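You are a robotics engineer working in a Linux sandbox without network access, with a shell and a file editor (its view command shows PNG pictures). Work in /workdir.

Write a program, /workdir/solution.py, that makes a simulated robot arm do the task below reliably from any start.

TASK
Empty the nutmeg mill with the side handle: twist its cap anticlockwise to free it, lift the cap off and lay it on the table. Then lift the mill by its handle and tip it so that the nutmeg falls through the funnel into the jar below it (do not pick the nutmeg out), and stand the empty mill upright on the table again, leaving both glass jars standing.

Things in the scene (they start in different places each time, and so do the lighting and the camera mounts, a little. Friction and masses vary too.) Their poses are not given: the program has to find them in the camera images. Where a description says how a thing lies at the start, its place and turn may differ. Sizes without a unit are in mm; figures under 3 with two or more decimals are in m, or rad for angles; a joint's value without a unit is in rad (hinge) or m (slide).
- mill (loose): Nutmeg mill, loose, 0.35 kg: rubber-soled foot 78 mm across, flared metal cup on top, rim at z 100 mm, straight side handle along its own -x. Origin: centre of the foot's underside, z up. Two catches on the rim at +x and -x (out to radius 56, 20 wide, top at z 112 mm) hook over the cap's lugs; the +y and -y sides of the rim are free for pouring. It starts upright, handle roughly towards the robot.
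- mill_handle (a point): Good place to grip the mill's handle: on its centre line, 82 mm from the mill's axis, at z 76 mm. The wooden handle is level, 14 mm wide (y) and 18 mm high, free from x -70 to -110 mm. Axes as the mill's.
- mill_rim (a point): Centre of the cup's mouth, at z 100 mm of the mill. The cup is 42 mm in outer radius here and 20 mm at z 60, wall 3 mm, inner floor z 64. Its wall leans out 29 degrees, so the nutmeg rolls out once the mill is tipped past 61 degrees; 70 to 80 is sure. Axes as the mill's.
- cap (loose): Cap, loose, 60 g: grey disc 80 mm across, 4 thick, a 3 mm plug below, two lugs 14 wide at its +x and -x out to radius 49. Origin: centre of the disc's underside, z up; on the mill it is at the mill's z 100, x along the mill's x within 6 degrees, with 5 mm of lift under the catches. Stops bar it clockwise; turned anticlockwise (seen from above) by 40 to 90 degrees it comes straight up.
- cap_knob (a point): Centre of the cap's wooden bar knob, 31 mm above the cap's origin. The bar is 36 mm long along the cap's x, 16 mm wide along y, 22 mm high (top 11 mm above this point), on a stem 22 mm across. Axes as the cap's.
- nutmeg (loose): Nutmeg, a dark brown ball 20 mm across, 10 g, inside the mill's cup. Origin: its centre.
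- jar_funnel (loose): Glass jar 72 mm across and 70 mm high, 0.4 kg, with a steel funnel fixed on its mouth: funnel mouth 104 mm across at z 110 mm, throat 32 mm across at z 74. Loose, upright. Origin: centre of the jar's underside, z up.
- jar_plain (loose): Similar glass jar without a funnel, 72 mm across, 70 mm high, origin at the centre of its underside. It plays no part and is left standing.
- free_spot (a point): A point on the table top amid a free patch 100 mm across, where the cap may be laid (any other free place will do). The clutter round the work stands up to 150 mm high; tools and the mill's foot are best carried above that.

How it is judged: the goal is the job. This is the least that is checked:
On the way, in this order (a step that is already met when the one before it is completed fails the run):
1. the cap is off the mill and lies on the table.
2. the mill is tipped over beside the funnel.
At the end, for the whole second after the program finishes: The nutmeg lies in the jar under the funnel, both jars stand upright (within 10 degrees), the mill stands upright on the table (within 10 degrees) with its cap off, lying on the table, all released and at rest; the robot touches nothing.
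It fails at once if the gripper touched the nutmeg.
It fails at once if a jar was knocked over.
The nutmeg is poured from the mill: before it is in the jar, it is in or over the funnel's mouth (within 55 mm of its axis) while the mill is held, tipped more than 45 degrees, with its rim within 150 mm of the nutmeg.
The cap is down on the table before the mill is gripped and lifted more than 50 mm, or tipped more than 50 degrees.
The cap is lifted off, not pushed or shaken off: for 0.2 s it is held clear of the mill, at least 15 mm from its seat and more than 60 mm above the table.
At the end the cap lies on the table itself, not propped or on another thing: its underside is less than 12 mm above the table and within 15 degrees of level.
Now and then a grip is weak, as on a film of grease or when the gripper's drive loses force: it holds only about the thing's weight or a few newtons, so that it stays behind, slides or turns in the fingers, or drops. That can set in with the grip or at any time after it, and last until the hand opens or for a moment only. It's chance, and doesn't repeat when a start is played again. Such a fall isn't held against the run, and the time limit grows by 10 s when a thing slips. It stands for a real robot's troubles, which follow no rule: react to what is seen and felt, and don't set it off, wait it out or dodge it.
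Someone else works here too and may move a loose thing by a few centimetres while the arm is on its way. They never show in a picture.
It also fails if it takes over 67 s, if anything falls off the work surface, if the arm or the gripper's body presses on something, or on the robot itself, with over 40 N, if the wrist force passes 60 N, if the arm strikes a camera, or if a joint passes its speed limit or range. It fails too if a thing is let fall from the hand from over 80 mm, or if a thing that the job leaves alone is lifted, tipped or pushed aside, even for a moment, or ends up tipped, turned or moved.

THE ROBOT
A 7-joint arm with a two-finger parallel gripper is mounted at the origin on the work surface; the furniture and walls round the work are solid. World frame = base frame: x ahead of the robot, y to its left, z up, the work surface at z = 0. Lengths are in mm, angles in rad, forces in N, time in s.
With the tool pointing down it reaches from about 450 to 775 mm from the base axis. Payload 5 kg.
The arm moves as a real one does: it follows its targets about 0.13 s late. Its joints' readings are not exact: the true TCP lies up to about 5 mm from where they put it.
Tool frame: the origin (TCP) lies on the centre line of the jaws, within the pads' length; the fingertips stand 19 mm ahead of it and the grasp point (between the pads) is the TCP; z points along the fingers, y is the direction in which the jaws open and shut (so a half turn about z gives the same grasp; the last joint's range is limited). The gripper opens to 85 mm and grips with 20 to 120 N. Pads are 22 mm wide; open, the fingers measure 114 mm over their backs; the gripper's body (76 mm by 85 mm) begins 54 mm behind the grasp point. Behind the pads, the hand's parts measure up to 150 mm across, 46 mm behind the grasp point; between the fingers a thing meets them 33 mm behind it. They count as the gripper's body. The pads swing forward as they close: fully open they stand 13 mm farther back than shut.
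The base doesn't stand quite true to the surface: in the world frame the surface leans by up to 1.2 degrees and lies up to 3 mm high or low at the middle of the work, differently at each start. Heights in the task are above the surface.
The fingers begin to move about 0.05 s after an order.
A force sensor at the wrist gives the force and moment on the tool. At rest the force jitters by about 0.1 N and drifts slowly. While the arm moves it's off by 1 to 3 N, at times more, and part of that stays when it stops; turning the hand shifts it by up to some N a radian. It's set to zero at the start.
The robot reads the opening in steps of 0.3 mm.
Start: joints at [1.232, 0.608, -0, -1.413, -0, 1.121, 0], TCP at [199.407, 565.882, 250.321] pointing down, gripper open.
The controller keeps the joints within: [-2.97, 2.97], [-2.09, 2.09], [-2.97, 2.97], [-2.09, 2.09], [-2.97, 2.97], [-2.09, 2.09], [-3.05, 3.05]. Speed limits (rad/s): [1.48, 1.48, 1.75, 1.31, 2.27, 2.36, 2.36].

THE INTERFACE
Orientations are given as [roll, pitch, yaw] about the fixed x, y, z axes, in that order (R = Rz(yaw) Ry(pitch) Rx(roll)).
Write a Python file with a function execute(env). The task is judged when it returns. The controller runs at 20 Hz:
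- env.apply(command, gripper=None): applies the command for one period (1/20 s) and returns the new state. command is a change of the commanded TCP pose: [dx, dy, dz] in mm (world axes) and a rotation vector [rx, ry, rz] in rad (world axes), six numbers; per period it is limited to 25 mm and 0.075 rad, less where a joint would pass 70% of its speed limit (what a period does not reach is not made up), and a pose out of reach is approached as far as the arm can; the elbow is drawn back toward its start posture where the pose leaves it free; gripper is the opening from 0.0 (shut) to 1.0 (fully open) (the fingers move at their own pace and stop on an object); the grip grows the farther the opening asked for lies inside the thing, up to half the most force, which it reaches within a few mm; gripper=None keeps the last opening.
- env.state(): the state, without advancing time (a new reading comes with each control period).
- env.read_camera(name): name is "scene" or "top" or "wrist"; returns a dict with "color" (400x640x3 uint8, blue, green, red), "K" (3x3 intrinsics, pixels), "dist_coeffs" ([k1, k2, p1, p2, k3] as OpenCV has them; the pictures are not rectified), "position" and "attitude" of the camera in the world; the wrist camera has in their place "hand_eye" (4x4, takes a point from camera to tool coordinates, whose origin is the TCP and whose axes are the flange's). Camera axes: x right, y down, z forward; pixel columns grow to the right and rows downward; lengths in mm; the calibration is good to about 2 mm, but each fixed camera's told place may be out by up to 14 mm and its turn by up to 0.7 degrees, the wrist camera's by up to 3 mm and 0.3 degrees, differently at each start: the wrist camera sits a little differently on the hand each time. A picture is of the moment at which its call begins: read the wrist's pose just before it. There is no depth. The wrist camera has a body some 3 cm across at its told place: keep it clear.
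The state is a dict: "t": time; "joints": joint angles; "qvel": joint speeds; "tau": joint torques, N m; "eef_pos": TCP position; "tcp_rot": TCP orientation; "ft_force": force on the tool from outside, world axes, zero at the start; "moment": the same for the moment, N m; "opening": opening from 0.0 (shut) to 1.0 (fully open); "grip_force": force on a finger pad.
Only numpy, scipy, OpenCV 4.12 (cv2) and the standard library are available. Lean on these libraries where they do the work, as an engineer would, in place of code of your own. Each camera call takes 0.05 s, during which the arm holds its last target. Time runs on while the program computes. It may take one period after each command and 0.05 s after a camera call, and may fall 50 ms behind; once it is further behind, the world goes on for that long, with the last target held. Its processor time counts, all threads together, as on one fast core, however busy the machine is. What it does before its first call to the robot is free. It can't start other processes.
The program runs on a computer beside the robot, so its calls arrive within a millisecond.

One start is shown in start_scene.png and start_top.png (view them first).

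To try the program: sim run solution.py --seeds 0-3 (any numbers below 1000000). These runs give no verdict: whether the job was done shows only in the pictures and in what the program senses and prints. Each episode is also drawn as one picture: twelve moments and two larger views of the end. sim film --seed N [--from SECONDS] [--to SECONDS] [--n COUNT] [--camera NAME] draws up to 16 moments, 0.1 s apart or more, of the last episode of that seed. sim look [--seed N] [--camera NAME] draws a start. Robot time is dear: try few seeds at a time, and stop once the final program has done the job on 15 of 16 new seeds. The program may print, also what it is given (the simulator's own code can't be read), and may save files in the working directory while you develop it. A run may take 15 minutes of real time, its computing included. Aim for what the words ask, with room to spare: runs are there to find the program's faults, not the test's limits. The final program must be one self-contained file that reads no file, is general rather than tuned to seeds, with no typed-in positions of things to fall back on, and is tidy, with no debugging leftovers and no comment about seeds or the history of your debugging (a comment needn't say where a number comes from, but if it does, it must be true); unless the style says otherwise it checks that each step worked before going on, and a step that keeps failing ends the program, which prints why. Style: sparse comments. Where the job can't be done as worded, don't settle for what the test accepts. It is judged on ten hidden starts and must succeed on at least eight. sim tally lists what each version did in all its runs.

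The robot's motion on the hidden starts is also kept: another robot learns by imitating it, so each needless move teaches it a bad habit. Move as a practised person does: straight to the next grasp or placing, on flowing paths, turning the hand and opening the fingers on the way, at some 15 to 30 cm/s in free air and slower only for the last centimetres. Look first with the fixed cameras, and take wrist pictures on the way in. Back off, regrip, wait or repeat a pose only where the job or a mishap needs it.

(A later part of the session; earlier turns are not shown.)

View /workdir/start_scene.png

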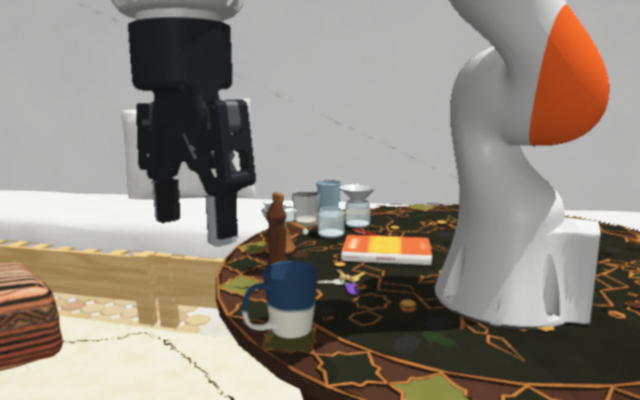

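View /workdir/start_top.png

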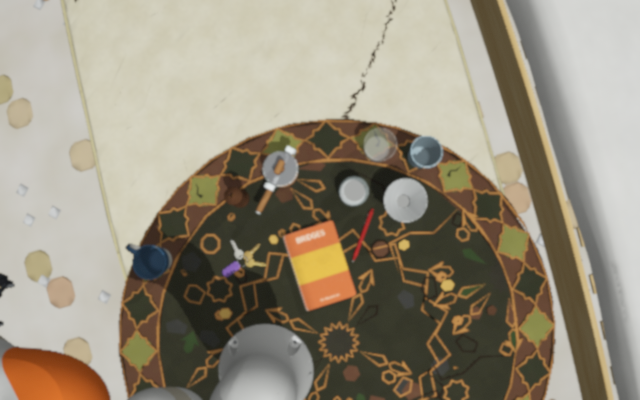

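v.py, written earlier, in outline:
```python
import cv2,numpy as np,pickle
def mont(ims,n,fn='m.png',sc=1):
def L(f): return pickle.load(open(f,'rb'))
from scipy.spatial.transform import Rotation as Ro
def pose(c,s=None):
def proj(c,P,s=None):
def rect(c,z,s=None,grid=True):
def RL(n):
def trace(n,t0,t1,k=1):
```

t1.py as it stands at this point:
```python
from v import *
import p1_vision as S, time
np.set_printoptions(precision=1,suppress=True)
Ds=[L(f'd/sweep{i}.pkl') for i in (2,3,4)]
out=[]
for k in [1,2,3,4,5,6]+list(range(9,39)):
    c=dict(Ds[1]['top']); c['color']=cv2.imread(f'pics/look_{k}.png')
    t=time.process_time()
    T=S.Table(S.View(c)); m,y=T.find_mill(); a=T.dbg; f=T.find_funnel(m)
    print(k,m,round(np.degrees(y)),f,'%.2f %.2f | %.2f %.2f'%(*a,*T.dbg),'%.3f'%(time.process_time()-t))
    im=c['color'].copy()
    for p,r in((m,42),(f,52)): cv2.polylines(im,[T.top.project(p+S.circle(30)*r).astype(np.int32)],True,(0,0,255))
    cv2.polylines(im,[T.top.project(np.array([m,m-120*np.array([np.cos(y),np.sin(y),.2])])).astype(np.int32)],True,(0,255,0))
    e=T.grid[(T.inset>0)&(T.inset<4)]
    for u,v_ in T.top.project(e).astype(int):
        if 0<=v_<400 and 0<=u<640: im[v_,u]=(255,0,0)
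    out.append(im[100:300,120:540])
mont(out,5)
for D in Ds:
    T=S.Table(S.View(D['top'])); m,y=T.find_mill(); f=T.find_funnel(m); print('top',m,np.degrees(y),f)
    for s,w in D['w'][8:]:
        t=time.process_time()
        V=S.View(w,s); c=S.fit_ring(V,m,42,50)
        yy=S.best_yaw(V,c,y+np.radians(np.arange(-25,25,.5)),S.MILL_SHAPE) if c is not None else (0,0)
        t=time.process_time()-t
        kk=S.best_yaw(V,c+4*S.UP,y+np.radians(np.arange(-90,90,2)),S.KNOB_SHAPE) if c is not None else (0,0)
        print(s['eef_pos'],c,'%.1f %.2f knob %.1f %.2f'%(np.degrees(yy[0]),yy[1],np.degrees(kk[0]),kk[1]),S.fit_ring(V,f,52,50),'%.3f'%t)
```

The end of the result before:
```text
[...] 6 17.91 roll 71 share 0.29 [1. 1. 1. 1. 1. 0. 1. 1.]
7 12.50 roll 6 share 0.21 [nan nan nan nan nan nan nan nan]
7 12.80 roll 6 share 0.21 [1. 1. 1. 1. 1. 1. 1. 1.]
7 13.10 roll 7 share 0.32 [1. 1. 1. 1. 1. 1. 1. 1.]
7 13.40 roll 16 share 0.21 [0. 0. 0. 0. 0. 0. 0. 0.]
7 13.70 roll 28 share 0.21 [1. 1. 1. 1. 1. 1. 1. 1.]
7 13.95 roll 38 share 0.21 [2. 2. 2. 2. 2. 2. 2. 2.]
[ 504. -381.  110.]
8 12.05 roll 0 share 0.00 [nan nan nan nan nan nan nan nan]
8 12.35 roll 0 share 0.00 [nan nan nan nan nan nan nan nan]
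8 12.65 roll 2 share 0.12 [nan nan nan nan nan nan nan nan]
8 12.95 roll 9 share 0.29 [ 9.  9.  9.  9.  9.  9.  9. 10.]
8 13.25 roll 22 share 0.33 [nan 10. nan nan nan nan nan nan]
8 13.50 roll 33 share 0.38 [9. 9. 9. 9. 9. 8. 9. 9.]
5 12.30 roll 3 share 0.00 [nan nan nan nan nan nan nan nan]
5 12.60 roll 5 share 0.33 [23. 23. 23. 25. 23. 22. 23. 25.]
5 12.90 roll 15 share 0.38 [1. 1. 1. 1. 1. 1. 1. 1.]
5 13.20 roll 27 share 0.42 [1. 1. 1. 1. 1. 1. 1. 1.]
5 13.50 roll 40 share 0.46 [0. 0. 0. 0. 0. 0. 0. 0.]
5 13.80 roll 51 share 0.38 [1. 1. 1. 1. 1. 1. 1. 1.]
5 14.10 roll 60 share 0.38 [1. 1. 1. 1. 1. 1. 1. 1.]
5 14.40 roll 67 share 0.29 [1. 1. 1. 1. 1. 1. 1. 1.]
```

```bash
cd /workdir; cat > t5.py <<'E'
from v import *
import types,sys
S=types.ModuleType('S'); exec(open('part1.py').read()+open('part2.py').read(),S.__dict__)
np.set_printoptions(precision=0,suppress=True,linewidth=200)
out=[]
for n in map(int,sys.argv[1:]):
    st,sh=RL(n)
    T=S.Table(S.View(sh[0][2])); T.note_post(S.View(sh[1][2])); m,_=T.find_mill(); f=T.find_funnel(m); al=False
    W=[S.View(r,s) for nm,s,r in sh if nm=='wrist' and s['t']<13]
    for V in W:
        if V.tcp[2]<170: break
        if not al: al=T.align(V)
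        else: T.note_post(V)
    T.map_clutter(m+T.shift,f+T.shift)
    sc=T.votes/T.voters*(T.inset[::2,::2]>20)*T.work[::2,::2]; at=S.peaks(sc,3,11)
    print(n,T.post,T.grid[::2,::2][at][:,:2].tolist(),sc[at]*100)
    im=T.top.sample(T.grid+60*S.UP,T.top.bgr)[0].copy()
    for (fld,top),col in zip(T.layers,((0,0,255),(255,0,255))): im[abs(fld)<2]=col
    im[(T.inset>0)&(T.inset<4)]=(255,0,0)
    r,c=T.cell(T.post); cv2.circle(im,(int(c),int(r)),8,(0,255,0))
    out.append(cv2.resize(im[::-1,::-1][30:,50:-50],(640,400)))
    good=sorted(W,key=lambda V:-V.sample(T.post+S.circle(12)*20+120*S.UP)[0].mean()+abs(np.linalg.norm(V.t-T.post-120*S.UP)-190)/1000)
    for V in good[:2]:
        im=V.bgr.copy()
        for rr,z in ((23,0),(23,130),(13,150)): cv2.polylines(im,[V.project(T.post+S.circle(30)*rr+z*S.UP).astype(np.int32)],True,(0,255,0))
        out.append(im)
mont(out,3,sc=.8)
E
python3 t5.py 2 3 5 6 7 8; sim tally | tail -5
```

View /workdir/m.png

```text
2 [438. -12.   0.] [[438.0, -12.0], [486.0, 90.0], [402.0, 174.0]] [56. 33. 33.]
3 [ 456. -144.    0.] [[456.0, -144.0], [576.0, 30.0], [540.0, -312.0]] [79. 50. 50.]
5 [600. -78.   0.] [[600.0, -78.0], [492.0, 90.0], [414.0, 180.0]] [54. 41. 38.]
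6 [468.  60.   0.] [[468.0, 60.0], [408.0, 174.0], [612.0, -72.0]] [79. 38. 37.]
7 [456.  60.   0.] [[456.0, 60.0], [330.0, 234.0], [390.0, 186.0]] [80. 38. 29.]
8 [546.  66.   0.] [[546.0, 66.0], [420.0, 180.0], [228.0, 312.0]] [82. 43. 39.]
version 4, dev.py: 1 runs, on seeds 1; peak wrist force 15 N, highest fall 0 mm, largest shift of a thing to be left alone 0 mm
version 5, dev.py: 1 runs, on seeds 1; peak wrist force 10 N, highest fall 41 mm, largest shift of a thing to be left alone 0 mm
version 6, dev.py: 3 runs, on seeds 0,2-3; peak wrist force 65 N, highest fall 71 mm, largest shift of a thing to be left alone 5 mm
version 7, dev.py: 4 runs, on seeds 3-6; peak wrist force 25 N, highest fall 75 mm, largest shift of a thing to be left alone 0 mm
The program as it stands hasn't run.
```

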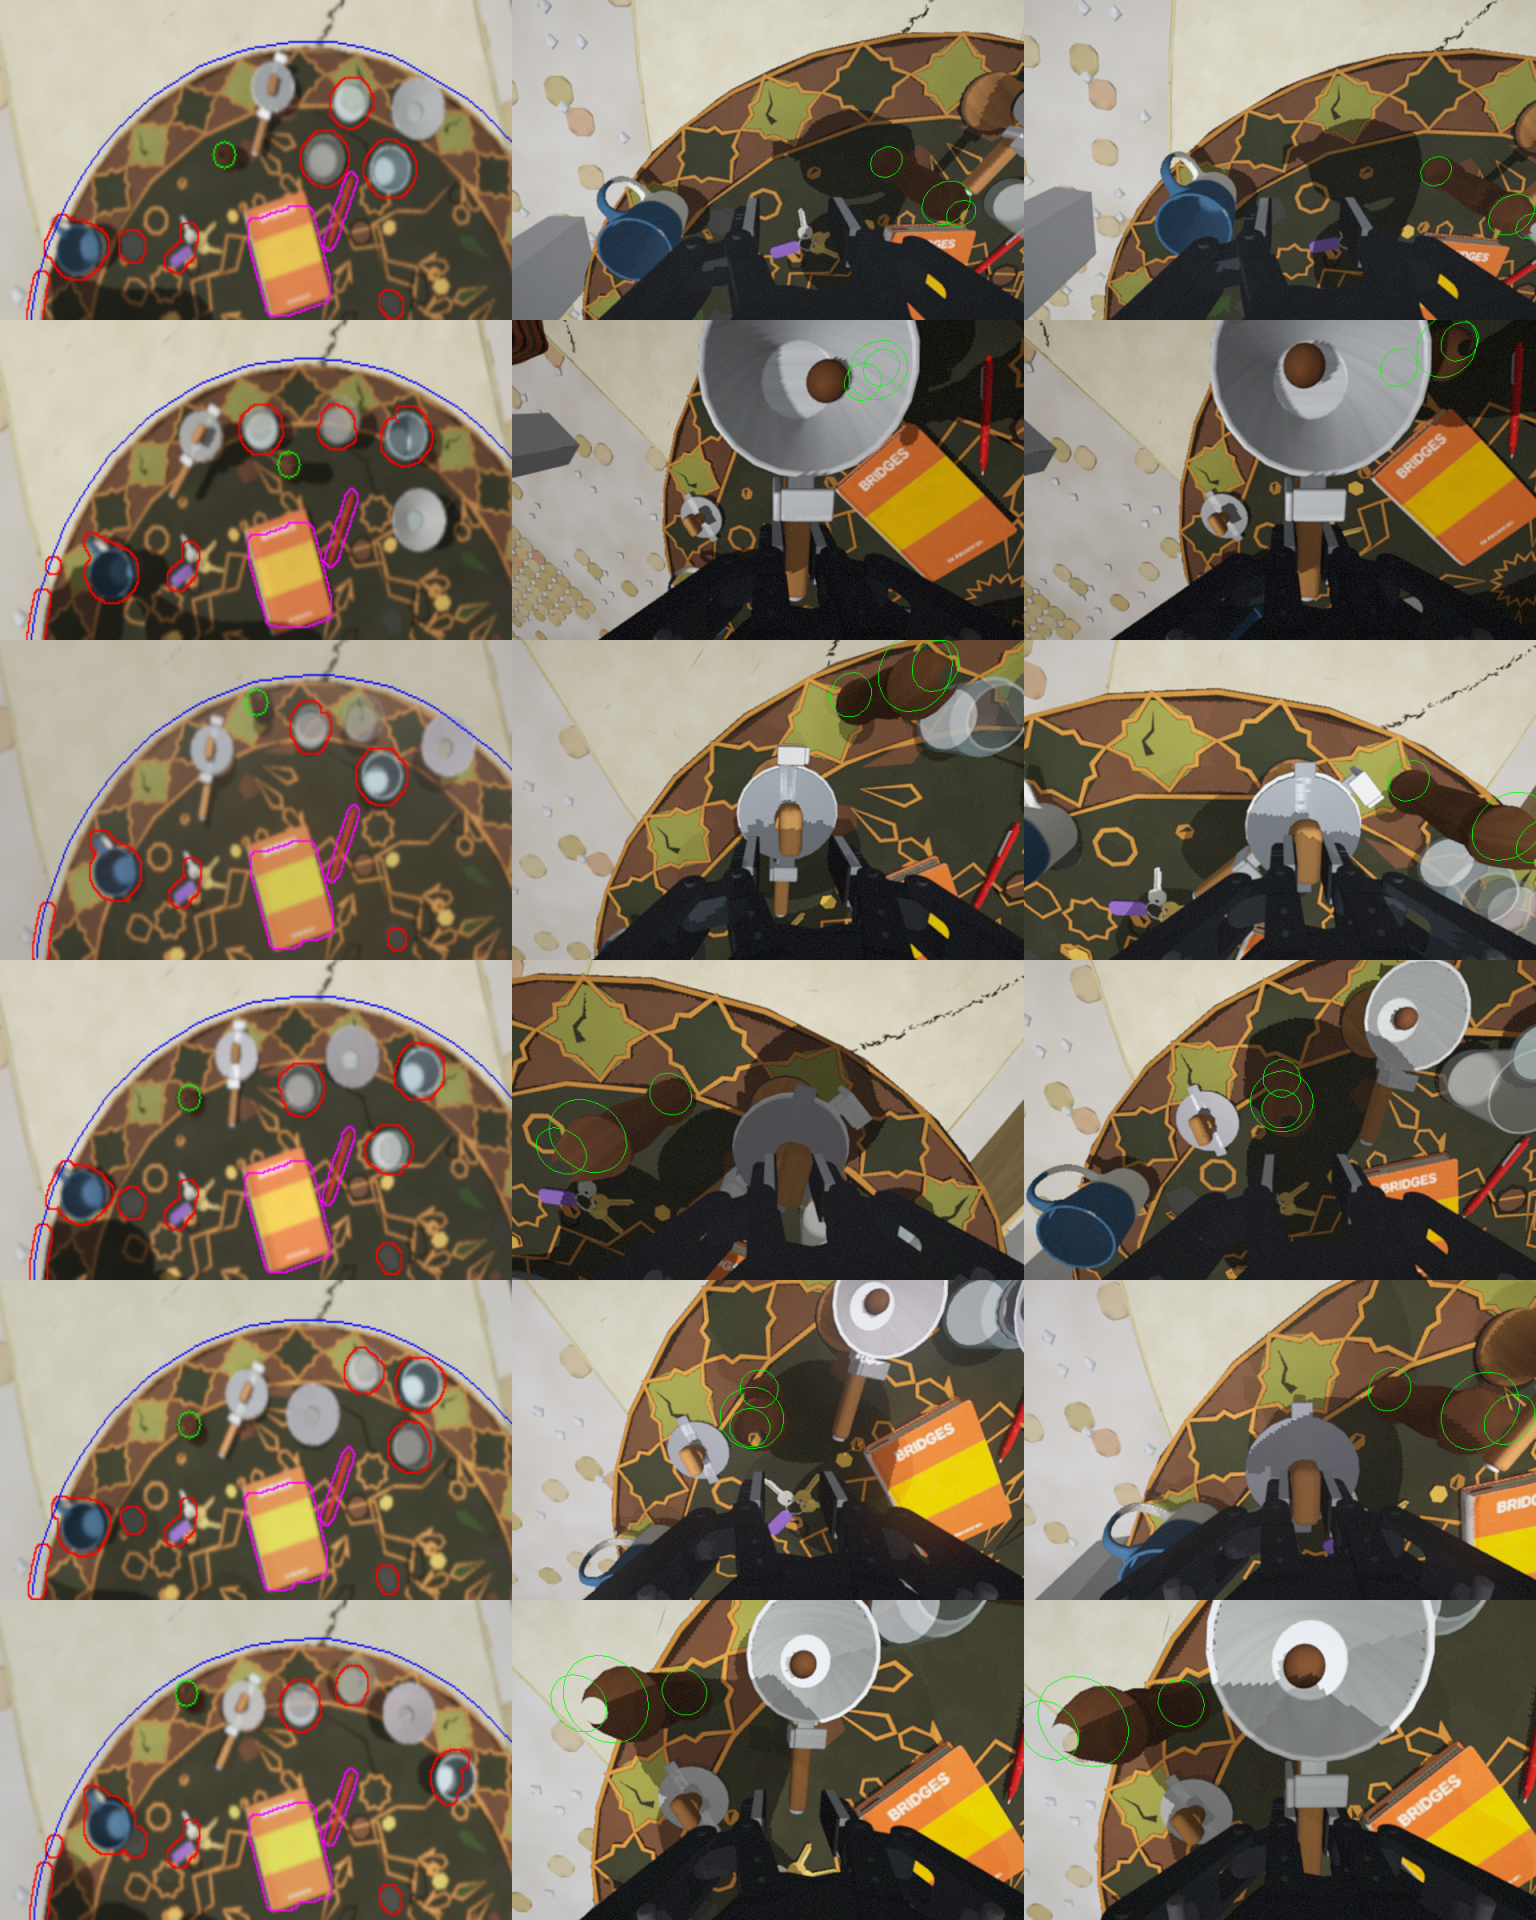

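```bash
cd /workdir; sim film --seed 6 --from 14.05 --to 15.15 --n 12 --camera wrist;  sim film --seed 3 --from 17.6 --to 18.7 --n 12 --camera top; python3 - <<'E'
from v import *
o=[]
for n in (2,3):
    st,sh=RL(n); a=sh[0][2]['color']; b=sh[-1][2]['color']
    o+=[x[100:300,180:500] for x in (a,b,np.clip(cv2.absdiff(a,b)*3.,0,255).astype(np.uint8))]
    F=[(round(s['t'],2),s['ft_force'].round(0).tolist()) for c,g,s in st if np.linalg.norm(s['ft_force'][:2])>3.5]; print(n,F)
mont(o,3,sc=2)
trace(4,6.2,8,3)
E
```

View /workdir/m.png

```text
picture: /workdir/pics/part_1_6.png
picture: /workdir/pics/part_2_3.png
2 [(3.35, [1.0, -3.0, 1.0]), (8.55, [-5.0, -3.0, 28.0])]
3 [(7.8, [-5.0, -2.0, 32.0]), (7.85, [-9.0, -4.0, 50.0]), (12.25, [2.0, 3.0, -2.0])]
6.30 [537.  -42.2 145.3] [180.   0.  82.] F [-3.3 -5.  31.5] Mt [ -330. -1589.   294.] o 14.5 g 75.6
6.50 [537.  -42.2 145.3] [180.   0.  91.] F [-3.3 -4.8 33.2] Mt [ -170. -1604.   291.] o 14.5 g 76.0
6.65 [537.  -42.1 145.3] [180.   0.  96.] F [-2.7 -4.5 34.2] Mt [ -130. -1625.   276.] o 14.5 g 76.1
6.85 [536.9 -42.1 145.3] [180.   0. 103.] F [-1.7 -4.7 25.1] Mt [ -123. -1513.   212.] o 14.5 g 76.3
7.00 [536.  -41.8 147.3] [180.   0. 107.] F [-0.2 -0.3 -1.8] Mt [15. -9. 21.] o 14.5 g 73.1
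7.15 [535.8 -41.7 157.7] [-180.   -0.  107.] F [ 0.6  0.2 -3.1] Mt [  5. -14.   4.] o 14.5 g 73.2
7.30 [535.9 -41.7 177.7] [-180.    0.  108.] F [-0.2 -0.3 -2. ] Mt [  6. -25.   0.] o 14.5 g 73.2
7.45 [534.7 -39.6 199.4] [180.   0. 107.] F [ 0.1 -0.7  0.3] Mt [-18. -61. -10.] o 14.5 g 73.2
7.60 [528.6 -29.6 211. ] [180.   0. 102.] F [ 0.1 -1.1  0.2] Mt [-21. -66.  -2.] o 14.5 g 73.1
7.75 [518.2 -13.  213.4] [180.   0.  95.] F [-0.4 -0.1 -1.1] Mt [ -9. -32.  -0.] o 14.5 g 73.1
7.90 [506.9   5.  213.8] [-180.    0.   88.] F [-0.9 -0.8  0.4] Mt [ -9. -12.  -3.] o 14.5 g 73.1
```

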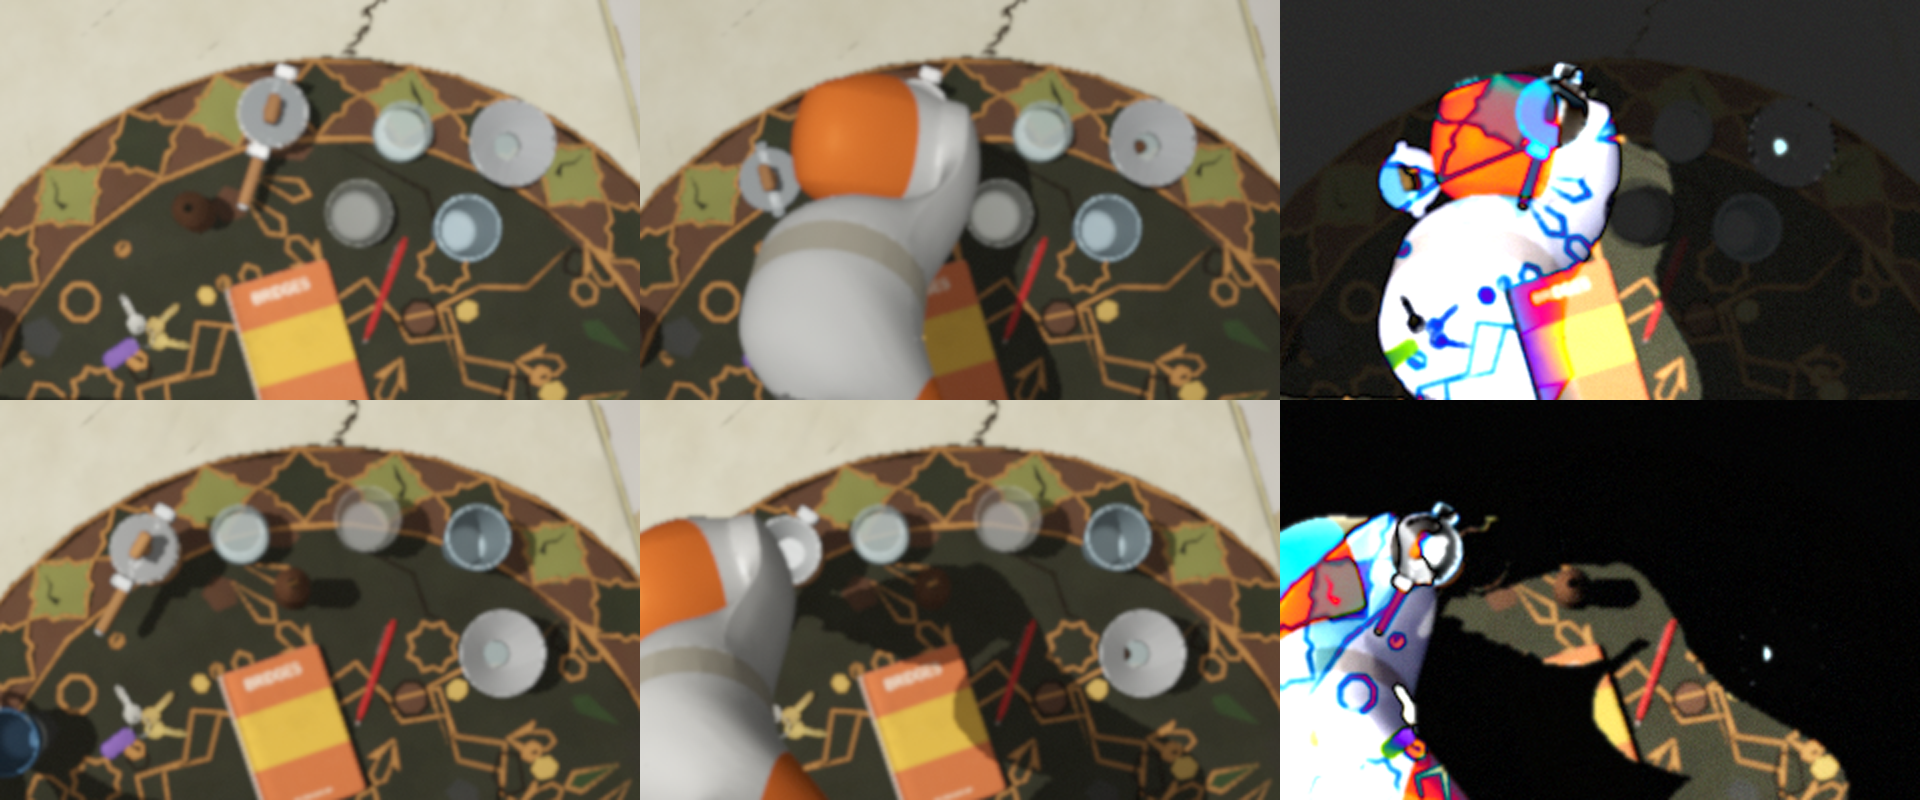

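View /workdir/pics/part_1_6.png

View /workdir/pics/part_2_3.png

```bash
cd /workdir; cat > t6.py <<'E'
from v import *
import types,sys
S=types.ModuleType('S'); exec(open('part1.py').read()+open('part2.py').read(),S.__dict__)
# rim heights of the clutter from several wrist views
D=L('d/sweep2.pkl'); Vs=[S.View(w,s) for s,w in D['w'][12:19]]
for name,c0 in (('glass',(435,-210)),('blue',(415,-335)),('jar',(533,-262))):
    res=[]
    for z in range(60,140,3):
        g=S.plane(np.array([*c0,z],float),70,1.); E=0
        for V in Vs:
            b,seen=V.sample(g,V.bgr); b=cv2.GaussianBlur(b[...,0].astype(np.float32),(0,0),.7)
            E=E+np.minimum(np.hypot(cv2.Sobel(b,-1,1,0),cv2.Sobel(b,-1,0,1)),80)*seen
        for r in range(28,46):
            k=np.zeros((101,101),np.float32); cv2.circle(k,(50,50),r,1); sc=cv2.matchTemplate(E.astype(np.float32),k/k.sum(),cv2.TM_CCORR)
            res.append((round(float(sc.max())),z,r))
    print(name,sorted(res)[::-1][:5])
out=[]
for k in [1,2,3,4,5,6]+list(range(9,39)):
    c=dict(L('d/sweep3.pkl')['top']); c['color']=cv2.imread(f'pics/look_{k}.png'); V=S.View(c)
    b=(V.light+V.cool-V.red/2)[110:260,200:540]
    out.append(np.clip((b-4)*200,0,255).astype(np.uint8))
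mont(out,5,sc=1.15)
E
python3 t6.py
```

View /workdir/m.png

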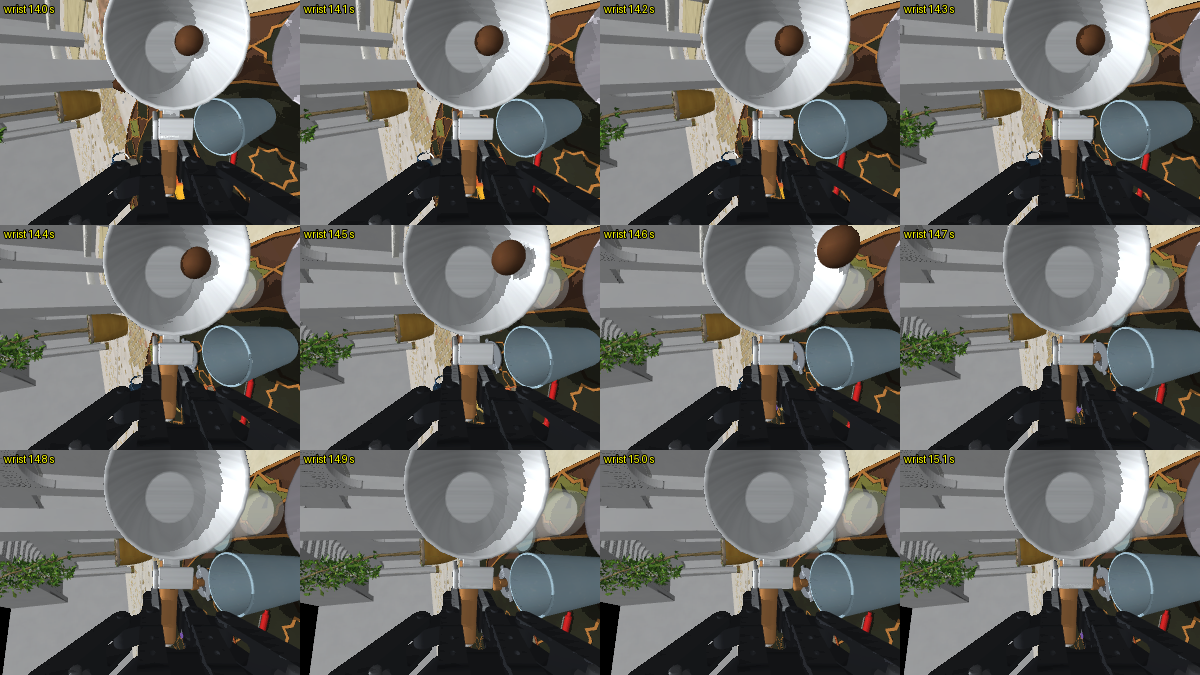

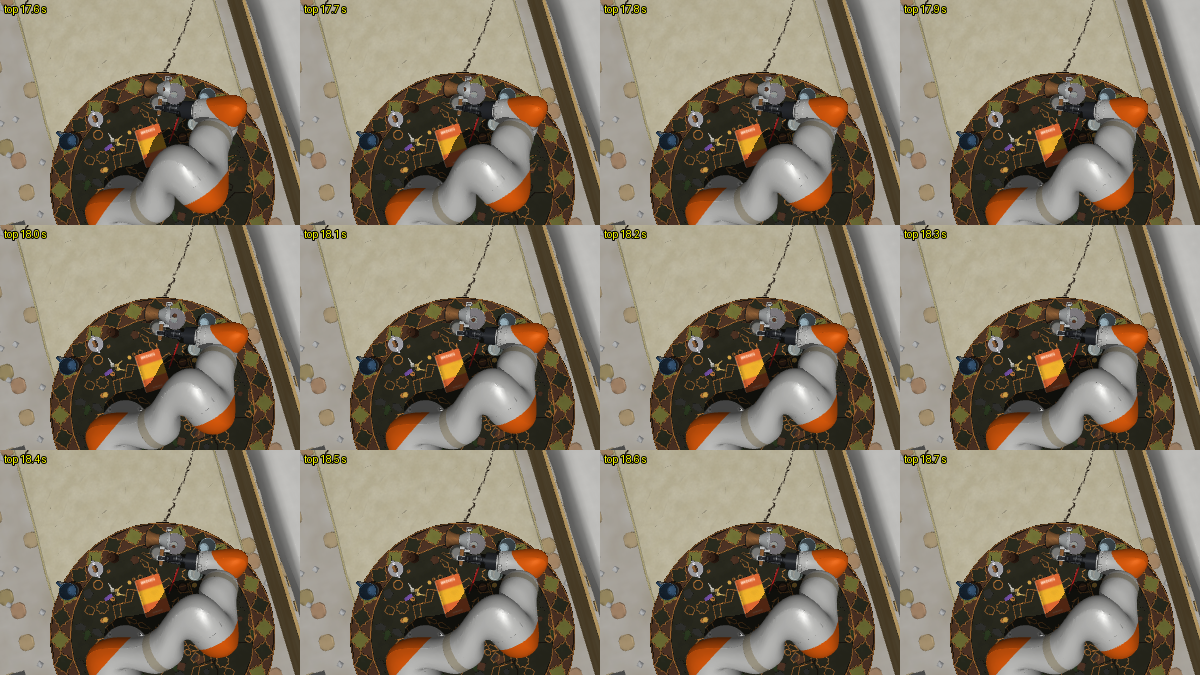

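```text
glass [(303, 93, 38), (287, 93, 41), (284, 90, 38), (282, 93, 39), (281, 93, 40)]
blue [(447, 108, 40), (441, 108, 39), (434, 111, 39), (430, 111, 40), (425, 105, 40)]
jar [(511, 63, 36), (507, 63, 37), (502, 60, 36), (495, 60, 37), (491, 66, 36)]
```

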